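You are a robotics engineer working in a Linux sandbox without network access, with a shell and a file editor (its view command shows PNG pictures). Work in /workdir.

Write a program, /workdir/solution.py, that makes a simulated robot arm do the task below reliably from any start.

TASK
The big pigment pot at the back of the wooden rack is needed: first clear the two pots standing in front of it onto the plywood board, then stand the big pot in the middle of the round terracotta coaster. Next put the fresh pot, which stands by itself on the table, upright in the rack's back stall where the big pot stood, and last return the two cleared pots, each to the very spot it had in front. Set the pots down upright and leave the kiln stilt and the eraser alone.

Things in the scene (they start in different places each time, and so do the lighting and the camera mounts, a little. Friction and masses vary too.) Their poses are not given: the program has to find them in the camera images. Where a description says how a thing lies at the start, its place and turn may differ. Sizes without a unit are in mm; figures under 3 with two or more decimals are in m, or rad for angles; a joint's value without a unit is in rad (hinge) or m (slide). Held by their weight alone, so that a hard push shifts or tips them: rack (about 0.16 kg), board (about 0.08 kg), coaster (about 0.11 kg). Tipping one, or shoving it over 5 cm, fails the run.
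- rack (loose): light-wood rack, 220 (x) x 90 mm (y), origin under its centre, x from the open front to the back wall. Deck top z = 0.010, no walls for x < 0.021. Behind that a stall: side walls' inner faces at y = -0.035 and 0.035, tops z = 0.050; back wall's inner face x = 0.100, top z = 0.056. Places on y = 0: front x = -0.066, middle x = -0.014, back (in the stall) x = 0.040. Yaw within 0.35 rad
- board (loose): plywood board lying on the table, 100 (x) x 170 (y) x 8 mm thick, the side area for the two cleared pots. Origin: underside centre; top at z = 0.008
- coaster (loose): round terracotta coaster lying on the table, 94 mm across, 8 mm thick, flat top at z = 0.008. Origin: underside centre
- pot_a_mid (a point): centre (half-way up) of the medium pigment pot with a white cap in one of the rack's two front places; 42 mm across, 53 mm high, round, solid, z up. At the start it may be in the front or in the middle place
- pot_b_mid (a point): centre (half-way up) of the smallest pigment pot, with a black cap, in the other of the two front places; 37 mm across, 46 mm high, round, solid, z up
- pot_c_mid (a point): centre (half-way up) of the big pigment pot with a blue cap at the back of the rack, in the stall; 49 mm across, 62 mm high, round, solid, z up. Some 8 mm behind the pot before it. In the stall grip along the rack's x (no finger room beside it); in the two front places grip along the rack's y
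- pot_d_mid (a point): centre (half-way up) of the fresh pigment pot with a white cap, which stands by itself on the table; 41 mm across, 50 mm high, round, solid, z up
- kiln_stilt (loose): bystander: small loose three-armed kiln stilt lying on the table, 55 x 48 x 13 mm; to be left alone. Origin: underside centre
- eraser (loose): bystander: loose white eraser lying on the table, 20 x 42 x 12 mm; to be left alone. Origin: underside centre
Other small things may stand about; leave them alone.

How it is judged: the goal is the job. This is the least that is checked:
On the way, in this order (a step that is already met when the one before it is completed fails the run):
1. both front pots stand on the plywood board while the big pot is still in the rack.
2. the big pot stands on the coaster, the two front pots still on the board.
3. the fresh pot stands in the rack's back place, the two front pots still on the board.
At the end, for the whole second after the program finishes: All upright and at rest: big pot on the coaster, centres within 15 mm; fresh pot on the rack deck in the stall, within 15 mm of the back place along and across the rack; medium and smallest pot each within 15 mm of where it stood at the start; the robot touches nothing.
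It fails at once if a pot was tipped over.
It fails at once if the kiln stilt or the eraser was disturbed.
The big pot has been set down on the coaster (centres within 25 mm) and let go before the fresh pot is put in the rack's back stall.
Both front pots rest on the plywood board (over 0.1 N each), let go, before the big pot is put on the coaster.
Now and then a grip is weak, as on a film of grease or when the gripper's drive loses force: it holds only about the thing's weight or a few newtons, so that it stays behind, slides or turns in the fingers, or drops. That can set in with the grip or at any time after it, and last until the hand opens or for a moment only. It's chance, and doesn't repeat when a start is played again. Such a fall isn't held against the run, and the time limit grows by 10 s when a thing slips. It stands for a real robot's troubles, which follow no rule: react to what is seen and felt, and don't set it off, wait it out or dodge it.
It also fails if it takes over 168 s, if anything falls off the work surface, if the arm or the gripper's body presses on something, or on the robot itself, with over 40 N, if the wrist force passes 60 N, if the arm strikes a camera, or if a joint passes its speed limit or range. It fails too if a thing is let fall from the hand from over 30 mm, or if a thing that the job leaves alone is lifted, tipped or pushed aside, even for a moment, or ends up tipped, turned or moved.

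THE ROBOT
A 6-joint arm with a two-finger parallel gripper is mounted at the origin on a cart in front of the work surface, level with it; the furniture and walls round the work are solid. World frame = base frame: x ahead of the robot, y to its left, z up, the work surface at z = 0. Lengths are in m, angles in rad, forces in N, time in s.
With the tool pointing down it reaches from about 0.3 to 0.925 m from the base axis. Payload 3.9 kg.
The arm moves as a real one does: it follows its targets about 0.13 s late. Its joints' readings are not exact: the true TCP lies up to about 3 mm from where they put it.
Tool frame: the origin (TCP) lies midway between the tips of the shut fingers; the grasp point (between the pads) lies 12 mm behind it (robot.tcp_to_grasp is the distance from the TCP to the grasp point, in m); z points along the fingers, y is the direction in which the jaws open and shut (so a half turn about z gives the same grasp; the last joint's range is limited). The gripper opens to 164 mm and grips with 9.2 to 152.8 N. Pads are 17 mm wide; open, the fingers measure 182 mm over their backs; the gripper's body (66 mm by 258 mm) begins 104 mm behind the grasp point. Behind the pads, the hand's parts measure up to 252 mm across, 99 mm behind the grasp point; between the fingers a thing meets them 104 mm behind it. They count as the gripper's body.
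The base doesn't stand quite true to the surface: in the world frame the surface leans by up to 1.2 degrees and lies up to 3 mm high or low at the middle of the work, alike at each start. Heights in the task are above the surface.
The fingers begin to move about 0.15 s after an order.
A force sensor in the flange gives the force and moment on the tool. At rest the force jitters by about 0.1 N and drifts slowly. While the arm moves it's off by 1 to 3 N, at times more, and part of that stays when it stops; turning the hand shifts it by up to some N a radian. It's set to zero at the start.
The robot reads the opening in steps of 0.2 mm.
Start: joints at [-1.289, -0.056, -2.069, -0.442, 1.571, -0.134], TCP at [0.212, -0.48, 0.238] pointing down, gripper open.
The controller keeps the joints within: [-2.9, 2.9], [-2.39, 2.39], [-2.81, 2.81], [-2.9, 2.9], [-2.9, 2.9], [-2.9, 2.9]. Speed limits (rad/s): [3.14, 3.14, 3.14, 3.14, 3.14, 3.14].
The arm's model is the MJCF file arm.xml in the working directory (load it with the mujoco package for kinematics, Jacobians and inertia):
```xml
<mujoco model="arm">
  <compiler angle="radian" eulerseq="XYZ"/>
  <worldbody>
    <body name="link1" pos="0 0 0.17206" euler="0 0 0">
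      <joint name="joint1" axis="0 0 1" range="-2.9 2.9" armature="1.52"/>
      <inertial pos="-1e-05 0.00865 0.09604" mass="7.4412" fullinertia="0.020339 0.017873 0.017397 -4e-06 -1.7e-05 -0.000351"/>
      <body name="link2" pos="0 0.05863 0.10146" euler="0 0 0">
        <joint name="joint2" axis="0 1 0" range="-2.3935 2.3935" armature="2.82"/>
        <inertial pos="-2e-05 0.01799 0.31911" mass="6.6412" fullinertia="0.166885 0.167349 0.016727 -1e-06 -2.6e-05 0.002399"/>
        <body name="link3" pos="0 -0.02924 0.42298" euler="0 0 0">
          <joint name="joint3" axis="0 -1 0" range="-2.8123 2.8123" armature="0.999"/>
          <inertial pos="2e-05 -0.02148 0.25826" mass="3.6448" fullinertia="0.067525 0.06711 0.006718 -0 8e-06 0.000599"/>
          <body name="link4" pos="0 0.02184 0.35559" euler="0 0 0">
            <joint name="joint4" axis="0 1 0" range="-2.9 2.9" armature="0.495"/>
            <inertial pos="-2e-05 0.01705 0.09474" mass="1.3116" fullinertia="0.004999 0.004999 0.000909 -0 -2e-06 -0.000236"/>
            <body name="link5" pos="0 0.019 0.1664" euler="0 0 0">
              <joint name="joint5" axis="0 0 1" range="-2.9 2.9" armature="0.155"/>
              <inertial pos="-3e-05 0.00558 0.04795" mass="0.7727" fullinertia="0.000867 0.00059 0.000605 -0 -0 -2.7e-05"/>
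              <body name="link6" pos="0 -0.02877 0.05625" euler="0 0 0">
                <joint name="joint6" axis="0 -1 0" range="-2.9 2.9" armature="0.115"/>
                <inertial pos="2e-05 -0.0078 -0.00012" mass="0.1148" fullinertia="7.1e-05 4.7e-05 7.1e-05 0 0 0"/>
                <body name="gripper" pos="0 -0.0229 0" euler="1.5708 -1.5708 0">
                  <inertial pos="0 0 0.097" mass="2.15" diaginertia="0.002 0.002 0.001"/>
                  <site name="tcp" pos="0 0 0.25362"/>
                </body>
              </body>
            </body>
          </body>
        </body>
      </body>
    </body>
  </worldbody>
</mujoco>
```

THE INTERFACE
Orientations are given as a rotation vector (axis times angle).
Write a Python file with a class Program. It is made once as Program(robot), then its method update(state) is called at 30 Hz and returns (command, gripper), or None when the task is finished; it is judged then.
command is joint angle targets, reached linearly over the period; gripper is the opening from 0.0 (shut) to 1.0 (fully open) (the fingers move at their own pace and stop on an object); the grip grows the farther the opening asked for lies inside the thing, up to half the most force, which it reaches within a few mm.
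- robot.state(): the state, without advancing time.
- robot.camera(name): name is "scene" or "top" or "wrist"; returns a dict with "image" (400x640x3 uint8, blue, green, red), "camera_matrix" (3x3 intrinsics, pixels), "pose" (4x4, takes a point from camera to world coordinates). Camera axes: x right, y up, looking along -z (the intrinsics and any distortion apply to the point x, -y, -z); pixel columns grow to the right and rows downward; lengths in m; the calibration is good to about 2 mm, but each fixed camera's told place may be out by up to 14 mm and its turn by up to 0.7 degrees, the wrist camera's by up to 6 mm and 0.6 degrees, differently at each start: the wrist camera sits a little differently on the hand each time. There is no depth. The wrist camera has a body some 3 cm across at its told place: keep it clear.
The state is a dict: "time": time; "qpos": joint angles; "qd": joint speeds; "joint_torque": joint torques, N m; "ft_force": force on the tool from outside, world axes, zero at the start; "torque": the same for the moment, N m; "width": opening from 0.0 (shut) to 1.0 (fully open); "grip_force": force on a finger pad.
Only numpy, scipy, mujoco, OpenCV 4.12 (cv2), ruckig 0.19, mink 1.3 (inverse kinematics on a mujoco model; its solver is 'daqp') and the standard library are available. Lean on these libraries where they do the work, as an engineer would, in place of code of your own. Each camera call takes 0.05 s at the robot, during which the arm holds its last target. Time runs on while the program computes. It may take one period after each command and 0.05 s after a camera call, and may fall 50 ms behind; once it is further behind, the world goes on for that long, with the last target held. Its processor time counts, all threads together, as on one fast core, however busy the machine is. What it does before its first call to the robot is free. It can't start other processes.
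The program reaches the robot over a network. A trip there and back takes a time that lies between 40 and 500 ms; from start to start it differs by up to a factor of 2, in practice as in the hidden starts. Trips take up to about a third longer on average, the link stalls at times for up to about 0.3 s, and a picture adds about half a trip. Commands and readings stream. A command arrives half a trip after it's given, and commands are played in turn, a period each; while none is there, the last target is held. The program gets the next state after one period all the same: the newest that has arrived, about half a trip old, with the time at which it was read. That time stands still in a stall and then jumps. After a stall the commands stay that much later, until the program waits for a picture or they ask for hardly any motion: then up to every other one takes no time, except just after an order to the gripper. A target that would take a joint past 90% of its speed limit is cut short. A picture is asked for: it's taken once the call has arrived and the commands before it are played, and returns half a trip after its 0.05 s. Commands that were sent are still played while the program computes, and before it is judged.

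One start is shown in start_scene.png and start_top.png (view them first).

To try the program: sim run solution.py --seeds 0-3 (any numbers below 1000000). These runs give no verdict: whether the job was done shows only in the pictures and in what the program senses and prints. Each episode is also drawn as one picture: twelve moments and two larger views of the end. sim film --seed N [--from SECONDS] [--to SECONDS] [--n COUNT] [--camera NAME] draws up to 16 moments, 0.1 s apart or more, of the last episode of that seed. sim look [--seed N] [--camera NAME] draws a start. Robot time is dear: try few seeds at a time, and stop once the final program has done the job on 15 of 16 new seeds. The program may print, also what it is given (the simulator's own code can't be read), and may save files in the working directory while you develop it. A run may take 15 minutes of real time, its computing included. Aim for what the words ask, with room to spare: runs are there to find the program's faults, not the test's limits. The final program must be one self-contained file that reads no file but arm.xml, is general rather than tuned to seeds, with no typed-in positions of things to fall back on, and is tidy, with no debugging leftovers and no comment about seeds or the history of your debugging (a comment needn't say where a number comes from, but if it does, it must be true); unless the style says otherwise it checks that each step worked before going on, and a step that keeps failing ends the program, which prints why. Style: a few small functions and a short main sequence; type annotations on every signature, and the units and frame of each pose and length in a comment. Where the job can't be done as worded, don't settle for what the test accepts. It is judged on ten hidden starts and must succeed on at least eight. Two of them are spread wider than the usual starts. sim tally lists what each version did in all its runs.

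View /workdir/start_scene.png

View /workdir/start_top.png

```bash
cd /workdir; ls -la; sim --help; sim run --help; sim look --help; sim film --help; nproc; python -V; pip list 2>/dev/null
```

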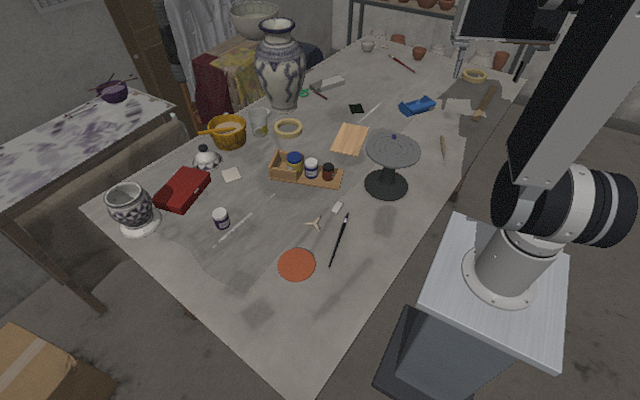

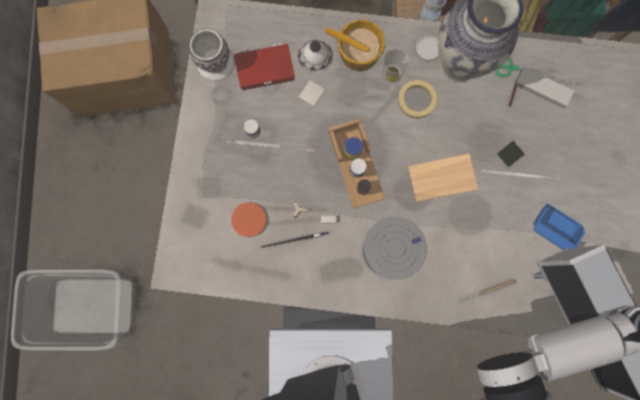

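```text
total 704
drwxr-xr-x  3 agent agent   4096 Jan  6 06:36 .
drwxr-xr-x 23 root  root    4096 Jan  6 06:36 ..
-rw-r--r--  1 agent agent   2095 Jan  1  1970 arm.xml
drwxr-xr-x  2 agent agent   4096 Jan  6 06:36 pics
-rw-r--r--  1 agent agent 442596 Jan  1  1970 start_scene.png
-rw-r--r--  1 agent agent 254378 Jan  1  1970 start_top.png
usage: sim [-h] {run,look,film,tally} ...

positional arguments:
  {run,look,film,tally}

options:
  -h, --help            show this help message and exit
usage: sim run [-h] [--seeds SEEDS] [--film] program

positional arguments:
  program

options:
  -h, --help     show this help message and exit
  --seeds SEEDS
  --film
usage: sim look [-h] [--seed SEED] [--camera CAMERA]

options:
  -h, --help       show this help message and exit
  --seed SEED
  --camera CAMERA
usage: sim film [-h] [--seed SEED] [--from START] [--to STOP] [--n N]
                [--camera CAMERA]

options:
  -h, --help       show this help message and exit
  --seed SEED
  --from START
  --to STOP
  --n N
  --camera CAMERA
4
Python 3.13.15
```

```bash
cd /workdir; for s in 0 1 2 3 4 5; do sim look --seed $s --camera top; done; sim look --seed 0 --camera wrist; sim look --seed 1; ls pics; python -c "import cv2,mujoco,mink,ruckig,scipy;print(mujoco.__version__,scipy.__version__)"
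```

```text
picture: /workdir/pics/look_1.png
picture: /workdir/pics/look_2.png
picture: /workdir/pics/look_3.png
picture: /workdir/pics/look_4.png
picture: /workdir/pics/look_5.png
picture: /workdir/pics/look_6.png
picture: /workdir/pics/look_7.png
picture: /workdir/pics/look_8.png
look_1.png
look_2.png
look_3.png
look_4.png
look_5.png
look_6.png
look_7.png
look_8.png
3.10.0 1.16.1
```

```bash
cd /workdir; python -c "
import cv2,numpy as np
im=[cv2.imread(f'pics/look_{i}.png') for i in range(1,9)]
print([i.shape for i in im])
cv2.imwrite('m.png',np.vstack([np.hstack(im[i:i+2]) for i in range(0,8,2)]))"
```

View /workdir/m.png

```text
[(400, 640, 3), (400, 640, 3), (400, 640, 3), (400, 640, 3), (400, 640, 3), (400, 640, 3), (400, 640, 3), (400, 640, 3)]
```

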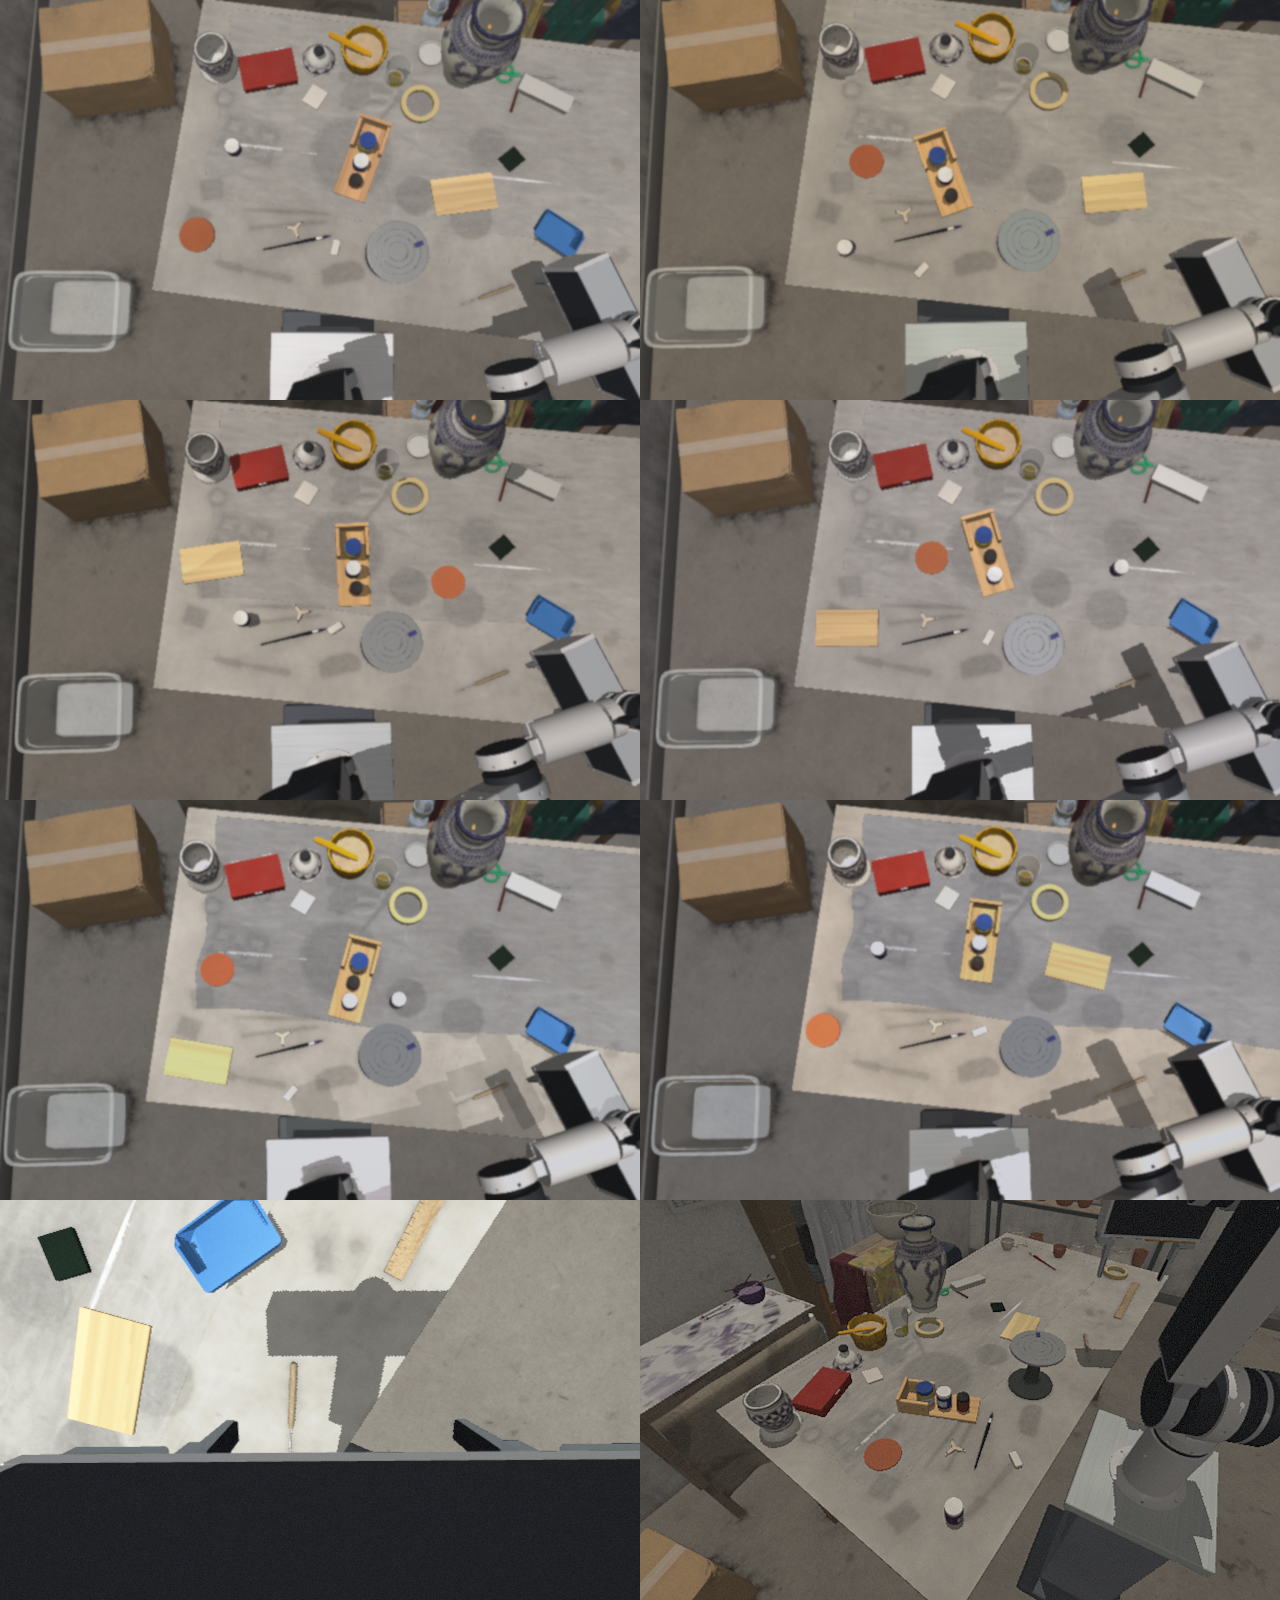

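```bash
cd /workdir; mkdir -p data; cat > probe0.py <<'E'
import pickle,numpy as np,time
class Program:
    def __init__(s,robot):
        s.r=robot
        print([a for a in dir(robot) if not a.startswith('_')], robot.tcp_to_grasp)
    def update(s,st):
        print(st)
        d={'st':st}
        for c in ['top','scene','wrist']:
            d[c]=s.r.camera(c); print(c,{k:v for k,v in d[c].items() if k!='image'}, s.r.state()['time'])
        pickle.dump(d,open(f'data/p0_{int(time.time()*1000)}.pkl','wb'))
        return None
E
sim run probe0.py --seeds 0; ls data; sim tally
```

```text
seed 0: ran (1.79 s)
  peaks (forces smoothed over 0.04 s; joint_speed as a share of its limit): {'wrist_N': 0.04, 'joint_speed': 0.0}
  printed:
    ['Unreachable', 'camera', 'state', 'tcp_to_grasp'] 0.0115
    {'time': 0.0, 'qpos': array([-1.28923346, -0.05599187, -2.06948807, -0.44136883,  1.57079236,
           -0.13427162]), 'qd': array([ 1.24090436e-03, -7.96120932e-04, -1.90836466e-03, -1.04360984e-03,
           -1.93324704e-03,  5.05521783e-05]), 'joint_torque': array([ 4.63369601e-01, -2.68483028e+01,  2.94667741e+01, -7.78716147e+00,
            5.37399489e-02,  2.79321414e-03]), 'ft_force': array([0., 0., 0.]), 'torque': array([-3.30965972e-05, -4.65679696e-04,  2.81694491e-04]), 'grip_force': 0.0, 'width': 1.000390101182494}
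    top {'camera_matrix': array([[506.36571669,   0.        , 320.75691137],
           [  0.        , 506.36571669, 204.20219671],
           [  0.        ,   0.        ,   1.        ]]), 'pose': array([[-0.00298969,  0.99146782, -0.1303174 ,  0.31596433],
           [-0.99996587, -0.00196033,  0.00802642,  0.04161265],
           [ 0.00770247,  0.13033695,  0.99143984,  1.36272551],
           [ 0.        ,  0.        ,  0.        ,  1.        ]])} 0.125
    scene {'camera_matrix': array([[329.91386486,   0.        , 319.85828394],
           [  0.        , 329.91386486, 194.84241486],
           [  0.        ,   0.        ,   1.        ]]), 'pose': array([[-9.02589633e-01,  3.15624948e-01, -2.92767563e-01,
             1.88171258e-01],
           [-4.30501798e-01, -6.61115551e-01,  6.14487127e-01,
             5.41565236e-01],
           [ 3.94279095e-04,  6.80666673e-01,  7.32593151e-01,
             7.03026030e-01],
           [ 0.00000000e+00,  0.00000000e+00,  0.00000000e+00,
             1.00000000e+00]])} 0.2667
    wrist {'camera_matrix': array([[316.45014533,   0.        , 322.08155424],
           [  0.        , 316.45014533, 194.2904703 ],
           [  0.        ,   0.        ,   1.        ]]), 'pose': array([[-0.91479451,  0.39485258,  0.08510251,  0.25840136],
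           [-0.4039166 , -0.89344876, -0.19647061, -0.54191018],
           [-0.00154219, -0.21410455,  0.97680953,  0.47143671],
           [ 0.        ,  0.        ,  0.        ,  1.        ]])} 0.4583
1 run
p0_1799217488633.pkl
version 1, probe0.py: 1 runs, on seeds 0; peak wrist force 0 N, highest fall 0 mm, largest shift of a thing to be left alone 0 mm
The program as it stands hasn't run.
```

```bash
cd /workdir; cat > u.py <<'E'
import pickle,numpy as np,cv2,mujoco,glob
np.set_printoptions(precision=4,suppress=True,linewidth=150)
m=mujoco.MjModel.from_xml_path('arm.xml');d=mujoco.MjData(m)
def fk(q):
    d.qpos[:]=q;mujoco.mj_kinematics(m,d);T=np.eye(4);T[:3,:3]=d.site_xmat[0].reshape(3,3);T[:3,3]=d.site_xpos[0];return T
def proj(c,P):
    p=(np.asarray(P)-c['pose'][:3,3])@c['pose'][:3,:3]*[1,-1,-1];p=p@c['camera_matrix'].T;return p[...,:2]/p[...,2:]
def ray(c,uv):
    r=np.linalg.inv(c['camera_matrix'])@[uv[0],uv[1],1]*[1,-1,-1];return c['pose'][:3,:3]@r
def back(c,uv,z):
    r=ray(c,uv);o=c['pose'][:3,3];return o+r*(z-o[2])/r[2]
def tri(obs):
    A=0;b=0
    for c,uv in obs:
        r=ray(c,uv);r/=np.linalg.norm(r);M=np.eye(3)-np.outer(r,r);A=A+M;b=b+M@c['pose'][:3,3]
    return np.linalg.solve(A,b)
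E
python -c "
from u import *
D=pickle.load(open(glob.glob('data/p0*')[0],'rb'))
T=fk(D['st']['qpos']);print(T);print(np.linalg.inv(T)@D['wrist']['pose'])
for n in ['top','scene']: cv2.imwrite(n+'.png',cv2.resize(D[n]['image'],None,fx=2.5,fy=2.5,interpolation=cv2.INTER_CUBIC))
"
```

View /workdir/top.png

View /workdir/scene.png

```text
[[ 0.4039 -0.9148 -0.0004  0.2119]
 [-0.9148 -0.4039  0.0013 -0.4799]
 [-0.0013 -0.0002 -1.      0.2379]
 [ 0.      0.      0.      1.    ]]
[[-0.      0.9771  0.2128  0.0752]
 [ 1.     -0.0003  0.0013 -0.0175]
 [ 0.0014  0.2128 -0.9771 -0.2336]
 [ 0.      0.      0.      1.    ]]
```

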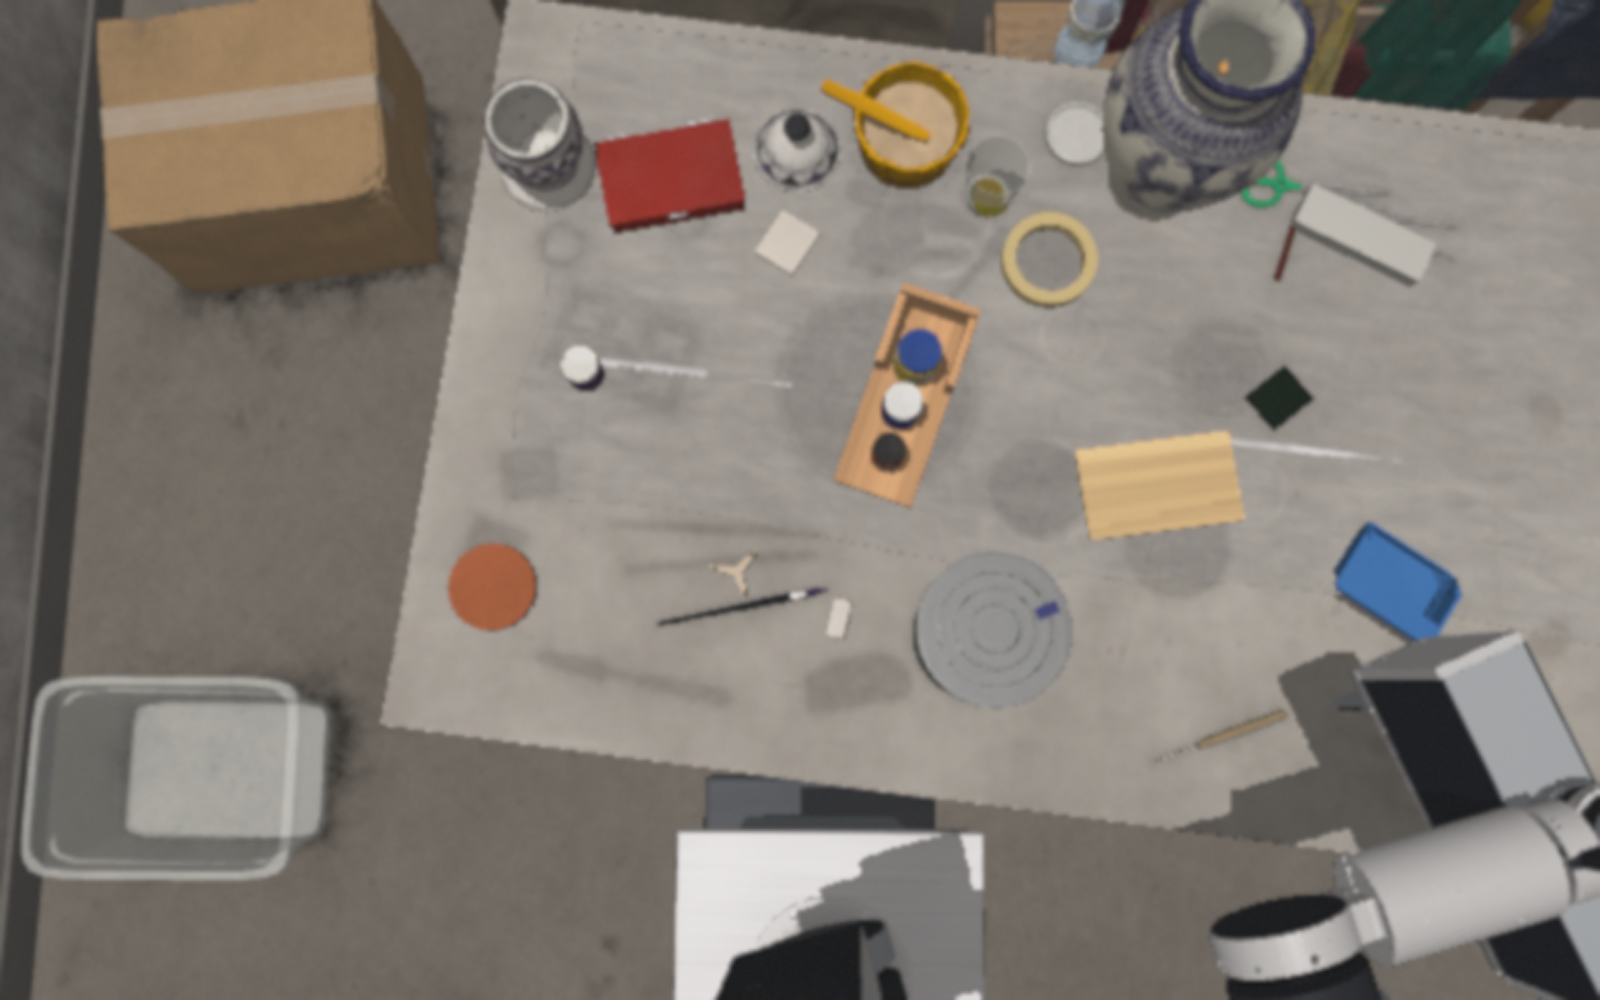

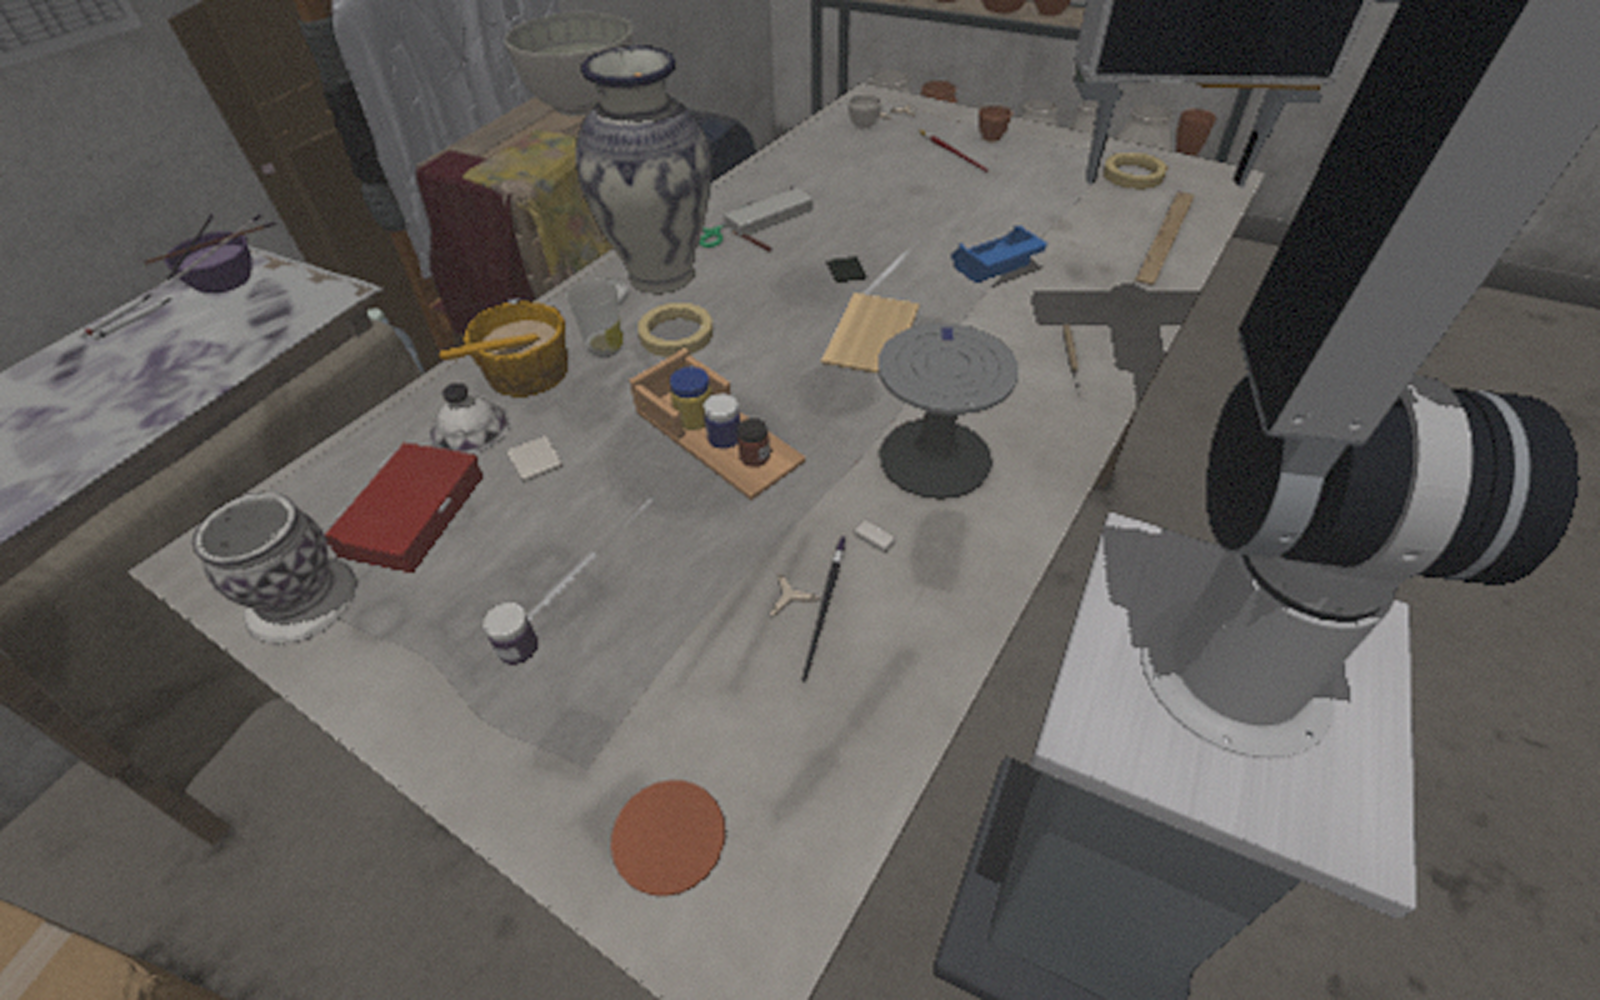

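```bash
cd /workdir; python -c "
from u import *
D=pickle.load(open(glob.glob('data/p0*')[0],'rb'));t=D['top'];s=D['scene']
f=lambda x,y:((x+.5)/2.5-.5,(y+.5)/2.5-.5)
for n,a,b in [('wheel',(995,628),(947,365)),('nub',(1046,610),(947,331)),('vase',(1248,30),(628,63)),('c',(920,350),(688,380)),('a',(903,400),(721,405)),('b',(889,450),(752,428)),('d',(580,364),(505,618)),('coaster',(492,587),(668,835)),('mug',(526,118),(245,528)),('glass',(997,168),(593,295)),('bowl',(913,118),(516,328)),('bell',(797,125),(456,392))]:
    print(n,tri([(t,f(*a)),(s,f(*b))]))
print(back(t,f(917,628),.12),back(t,f(1072,628),.12))
"
```

```text
wheel [ 0.3546 -0.1543  0.1453]
nub [ 0.3716 -0.2023  0.1525]
vase [ 0.8789 -0.3702  0.3006]
c [ 0.6513 -0.0964  0.0617]
a [ 0.5974 -0.0785  0.0566]
b [ 0.546  -0.0626  0.0532]
d [0.6426 0.2638 0.0398]
coaster [0.4059 0.3608 0.0015]
mug [0.8927 0.3147 0.0996]
glass [ 0.8466 -0.1806  0.0748]
bowl [ 0.9103 -0.0939  0.0584]
bell [0.9069 0.0308 0.0467]
[ 0.3638 -0.0801  0.12  ] [ 0.3634 -0.2321  0.12  ]
```

```bash
cd /workdir; cat > probe1.py <<'E'
import pickle,numpy as np,time,mujoco,mink
from scipy.spatial.transform import Rotation as R
m=mujoco.MjModel.from_xml_path('arm.xml');cfg=mink.Configuration(m)
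task=mink.FrameTask('tcp','site',1.,1.)
def ik(q,p):
    cfg.update(q);rot=R.from_euler('z',p[3]).as_matrix()@np.diag([1,-1,-1.])
    task.set_target(mink.SE3.from_rotation_and_translation(mink.SO3.from_matrix(rot),np.array(p[:3])))
    for _ in range(3): cfg.integrate_inplace(mink.solve_ik(cfg,[task],1.,'daqp',1e-8),1.)
    return cfg.q.copy()
class Program:
    def __init__(s,robot):
        s.r=robot;s.g=s.main();s.grip=1.
    def update(s,st):
        s.st=st;return next(s.g,None)
    def go(s,p,T):
        p=np.array(p,float);p0=s.p;n=int(T*30)
        for i in range(1,n+1):
            u=i/n;u=u**3*(10-15*u+6*u*u);s.q=ik(s.q,p0+(p-p0)*u);yield s.q,s.grip
        s.p=p
        for i in range(10): yield s.q,s.grip
    def main(s):
        s.q=s.st['qpos'].copy();s.p=np.array([.2119,-.4799,.2379,-1.155]);D={'views':[]}
        for c in ['top','scene']: D[c]=s.r.camera(c)
        for p,T,g in [((.52,-.2,.24,0),2,1),((.52,0,.24,0),1,1),((.5,.25,.24,0),1.2,.5),((.5,.2,.24,1.57),1.5,.5),((.58,-.05,.24,1.57),1.2,0),((.58,-.05,.24,-1.57),2.4,.4),((.58,-.05,.13,-1.57),1,.4),((.58,-.05,.13,0),1.5,.4)]:
            s.grip=g
            yield from s.go(p,T)
            t=s.st['time'];c=s.r.camera('wrist');yield s.q,s.grip
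            c['st']=s.st;c['qc']=s.q;D['views'].append(c);print(t,s.st['time'],np.abs(s.st['qpos']-s.q).max(),s.st['ft_force'])
        pickle.dump(D,open(f'data/p1_{int(time.time()*1000)}.pkl','wb'))
E
sim run probe1.py --seeds 4; python -c "
from u import *
D=pickle.load(open(sorted(glob.glob('data/p1*'))[-1],'rb'))
im=[v['image'] for v in D['views']]
for v in D['views']: print((np.linalg.inv(fk(v['st']['qpos']))@v['pose'])[:3].ravel())
cv2.imwrite('m.png',np.vstack([np.hstack(im[i:i+2]) for i in range(0,8,2)]))"
```

View /workdir/m.png

```text
seed 4: ran (17.79 s)
  peaks (forces smoothed over 0.04 s; joint_speed as a share of its limit): {'wrist_N': 4.16, 'joint_speed': 0.77}
  printed:
    2.5833 2.775 0.0001872815724982546 [ 3.50767338 -1.12147799 -0.23050775]
    3.9667 4.425 0.0002537906329677375 [ 4.19312783 -1.67206498  0.2011597 ]
    5.9417 6.1583 0.0003697396124056618 [ 3.79574466 -1.58805449 -0.42000632]
    7.9917 8.1833 0.00034614734727478336 [ 7.0116541   3.37253025 -0.27522077]
    9.7167 9.9083 0.0003901315700509389 [ 6.74036028  2.67714601 -0.10950273]
    12.6417 12.85 8.58060871509192e-05 [-0.59382679  1.80835121  0.38051511]
    14.175 14.3917 0.00022771614914018912 [-0.71960618  1.64639694  0.19937939]
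    16.2167 16.425 9.78252282957115e-05 [ 3.25397414 -1.72015132  0.15340569]
seed 4 drawn, picture: /workdir/pics/film_2_4.png
1 run
[-0.0002  0.9771  0.2128  0.0751  1.     -0.0001  0.0014 -0.0174  0.0014  0.2128 -0.9771 -0.2337]
[-0.0001  0.9771  0.2127  0.0752  1.     -0.0002  0.0013 -0.0174  0.0013  0.2127 -0.9771 -0.2337]
[-0.      0.9771  0.2129  0.0751  1.     -0.0003  0.0015 -0.0175  0.0015  0.2129 -0.9771 -0.2336]
[ 0.0001  0.9771  0.2128  0.0753  1.     -0.0003  0.0012 -0.0175  0.0013  0.2128 -0.9771 -0.2337]
[ 0.0001  0.9771  0.2129  0.0753  1.     -0.0004  0.0014 -0.0176  0.0014  0.2129 -0.9771 -0.2336]
[ 0.      0.9771  0.2127  0.0752  1.     -0.0003  0.0013 -0.0175  0.0013  0.2127 -0.9771 -0.2337]
[-0.      0.9771  0.2128  0.0752  1.     -0.0003  0.0015 -0.0175  0.0015  0.2128 -0.9771 -0.2338]
[-0.0001  0.9771  0.2128  0.0752  1.     -0.0001  0.0013 -0.0175  0.0013  0.2128 -0.9771 -0.2337]
```

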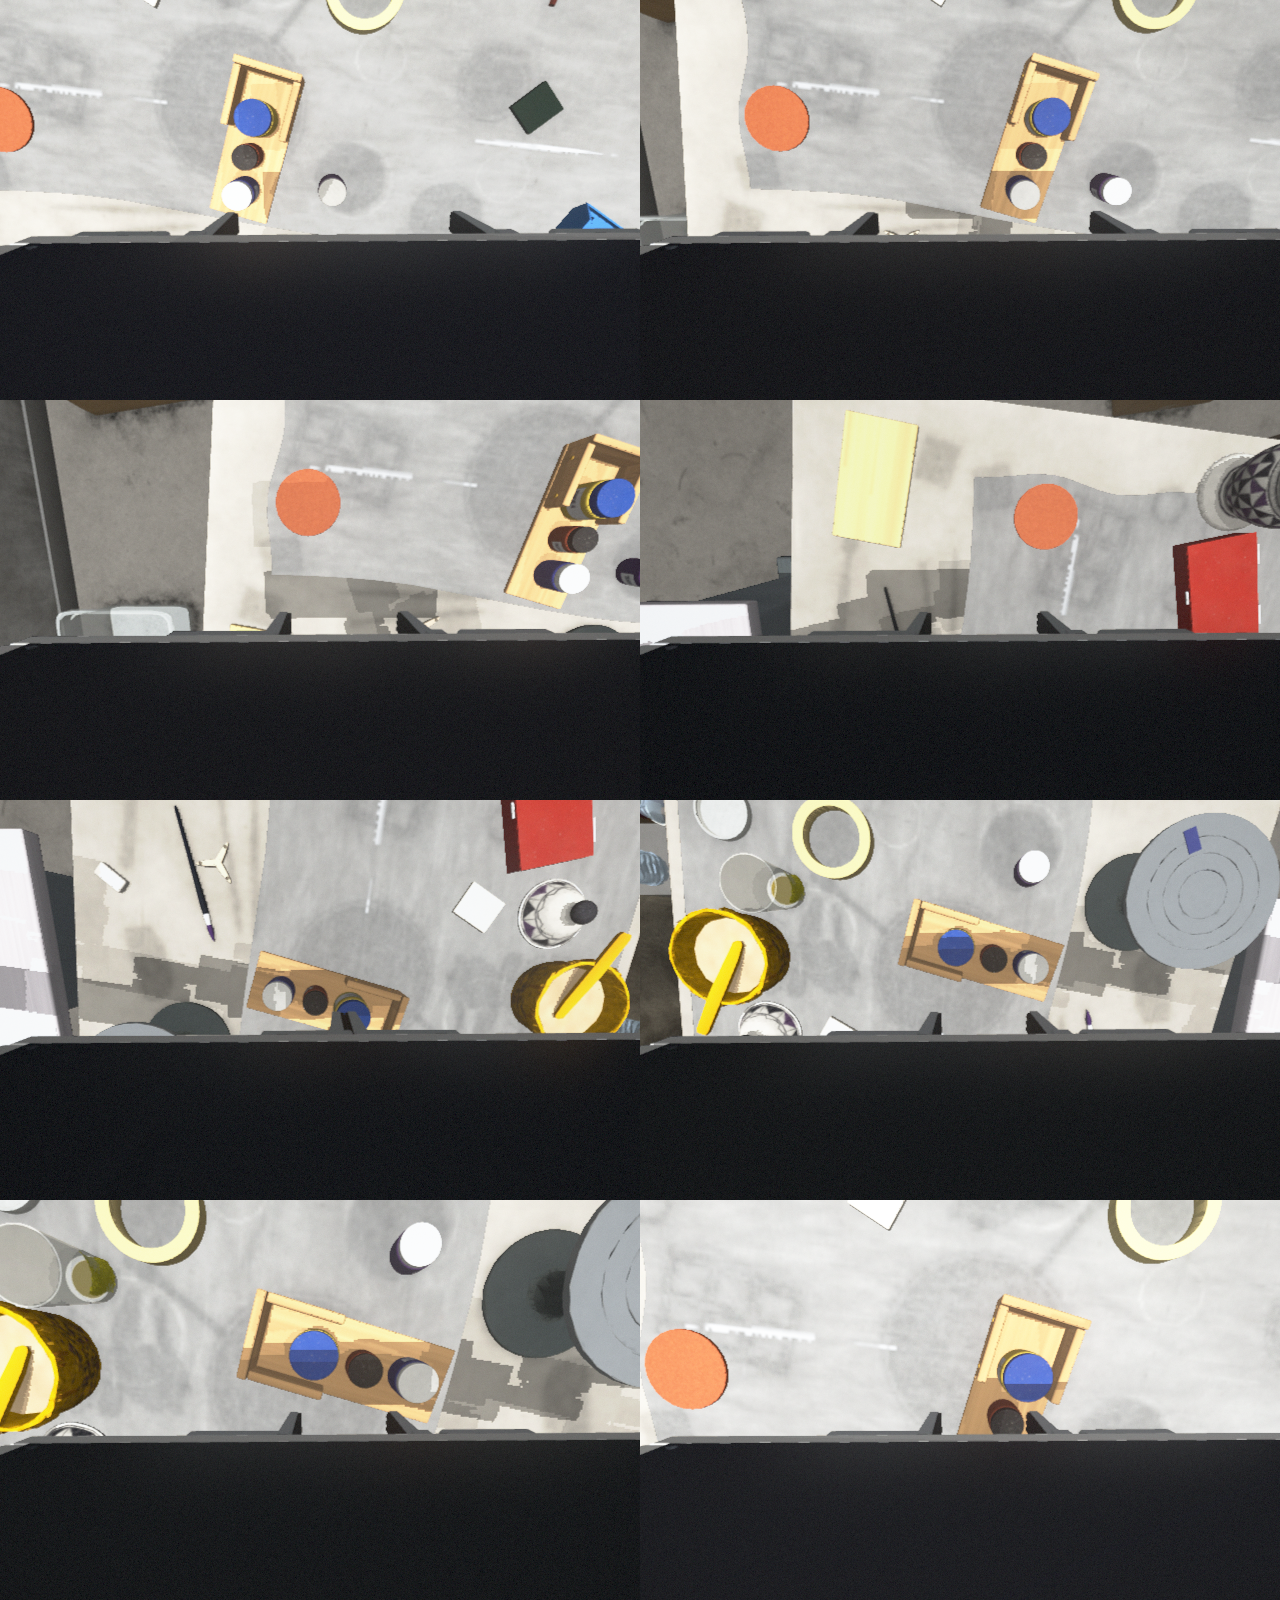

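```bash
cd /workdir; python -c "
from u import *
D=pickle.load(open(sorted(glob.glob('data/p1*'))[-1],'rb'))
V=D['views']
z=lambda im:cv2.resize(im,(800,800),interpolation=cv2.INTER_CUBIC)
cv2.imwrite('m.png',np.vstack([np.hstack([z(V[2]['image'][40:200,480:640]),z(V[6]['image'][10:250,230:470])]),np.hstack([z(V[0]['image'][80:240,200:360]),z(V[7]['image'][80:260,280:460])])]))"
```

View /workdir/m.png

View /workdir/pics/film_2_4.png

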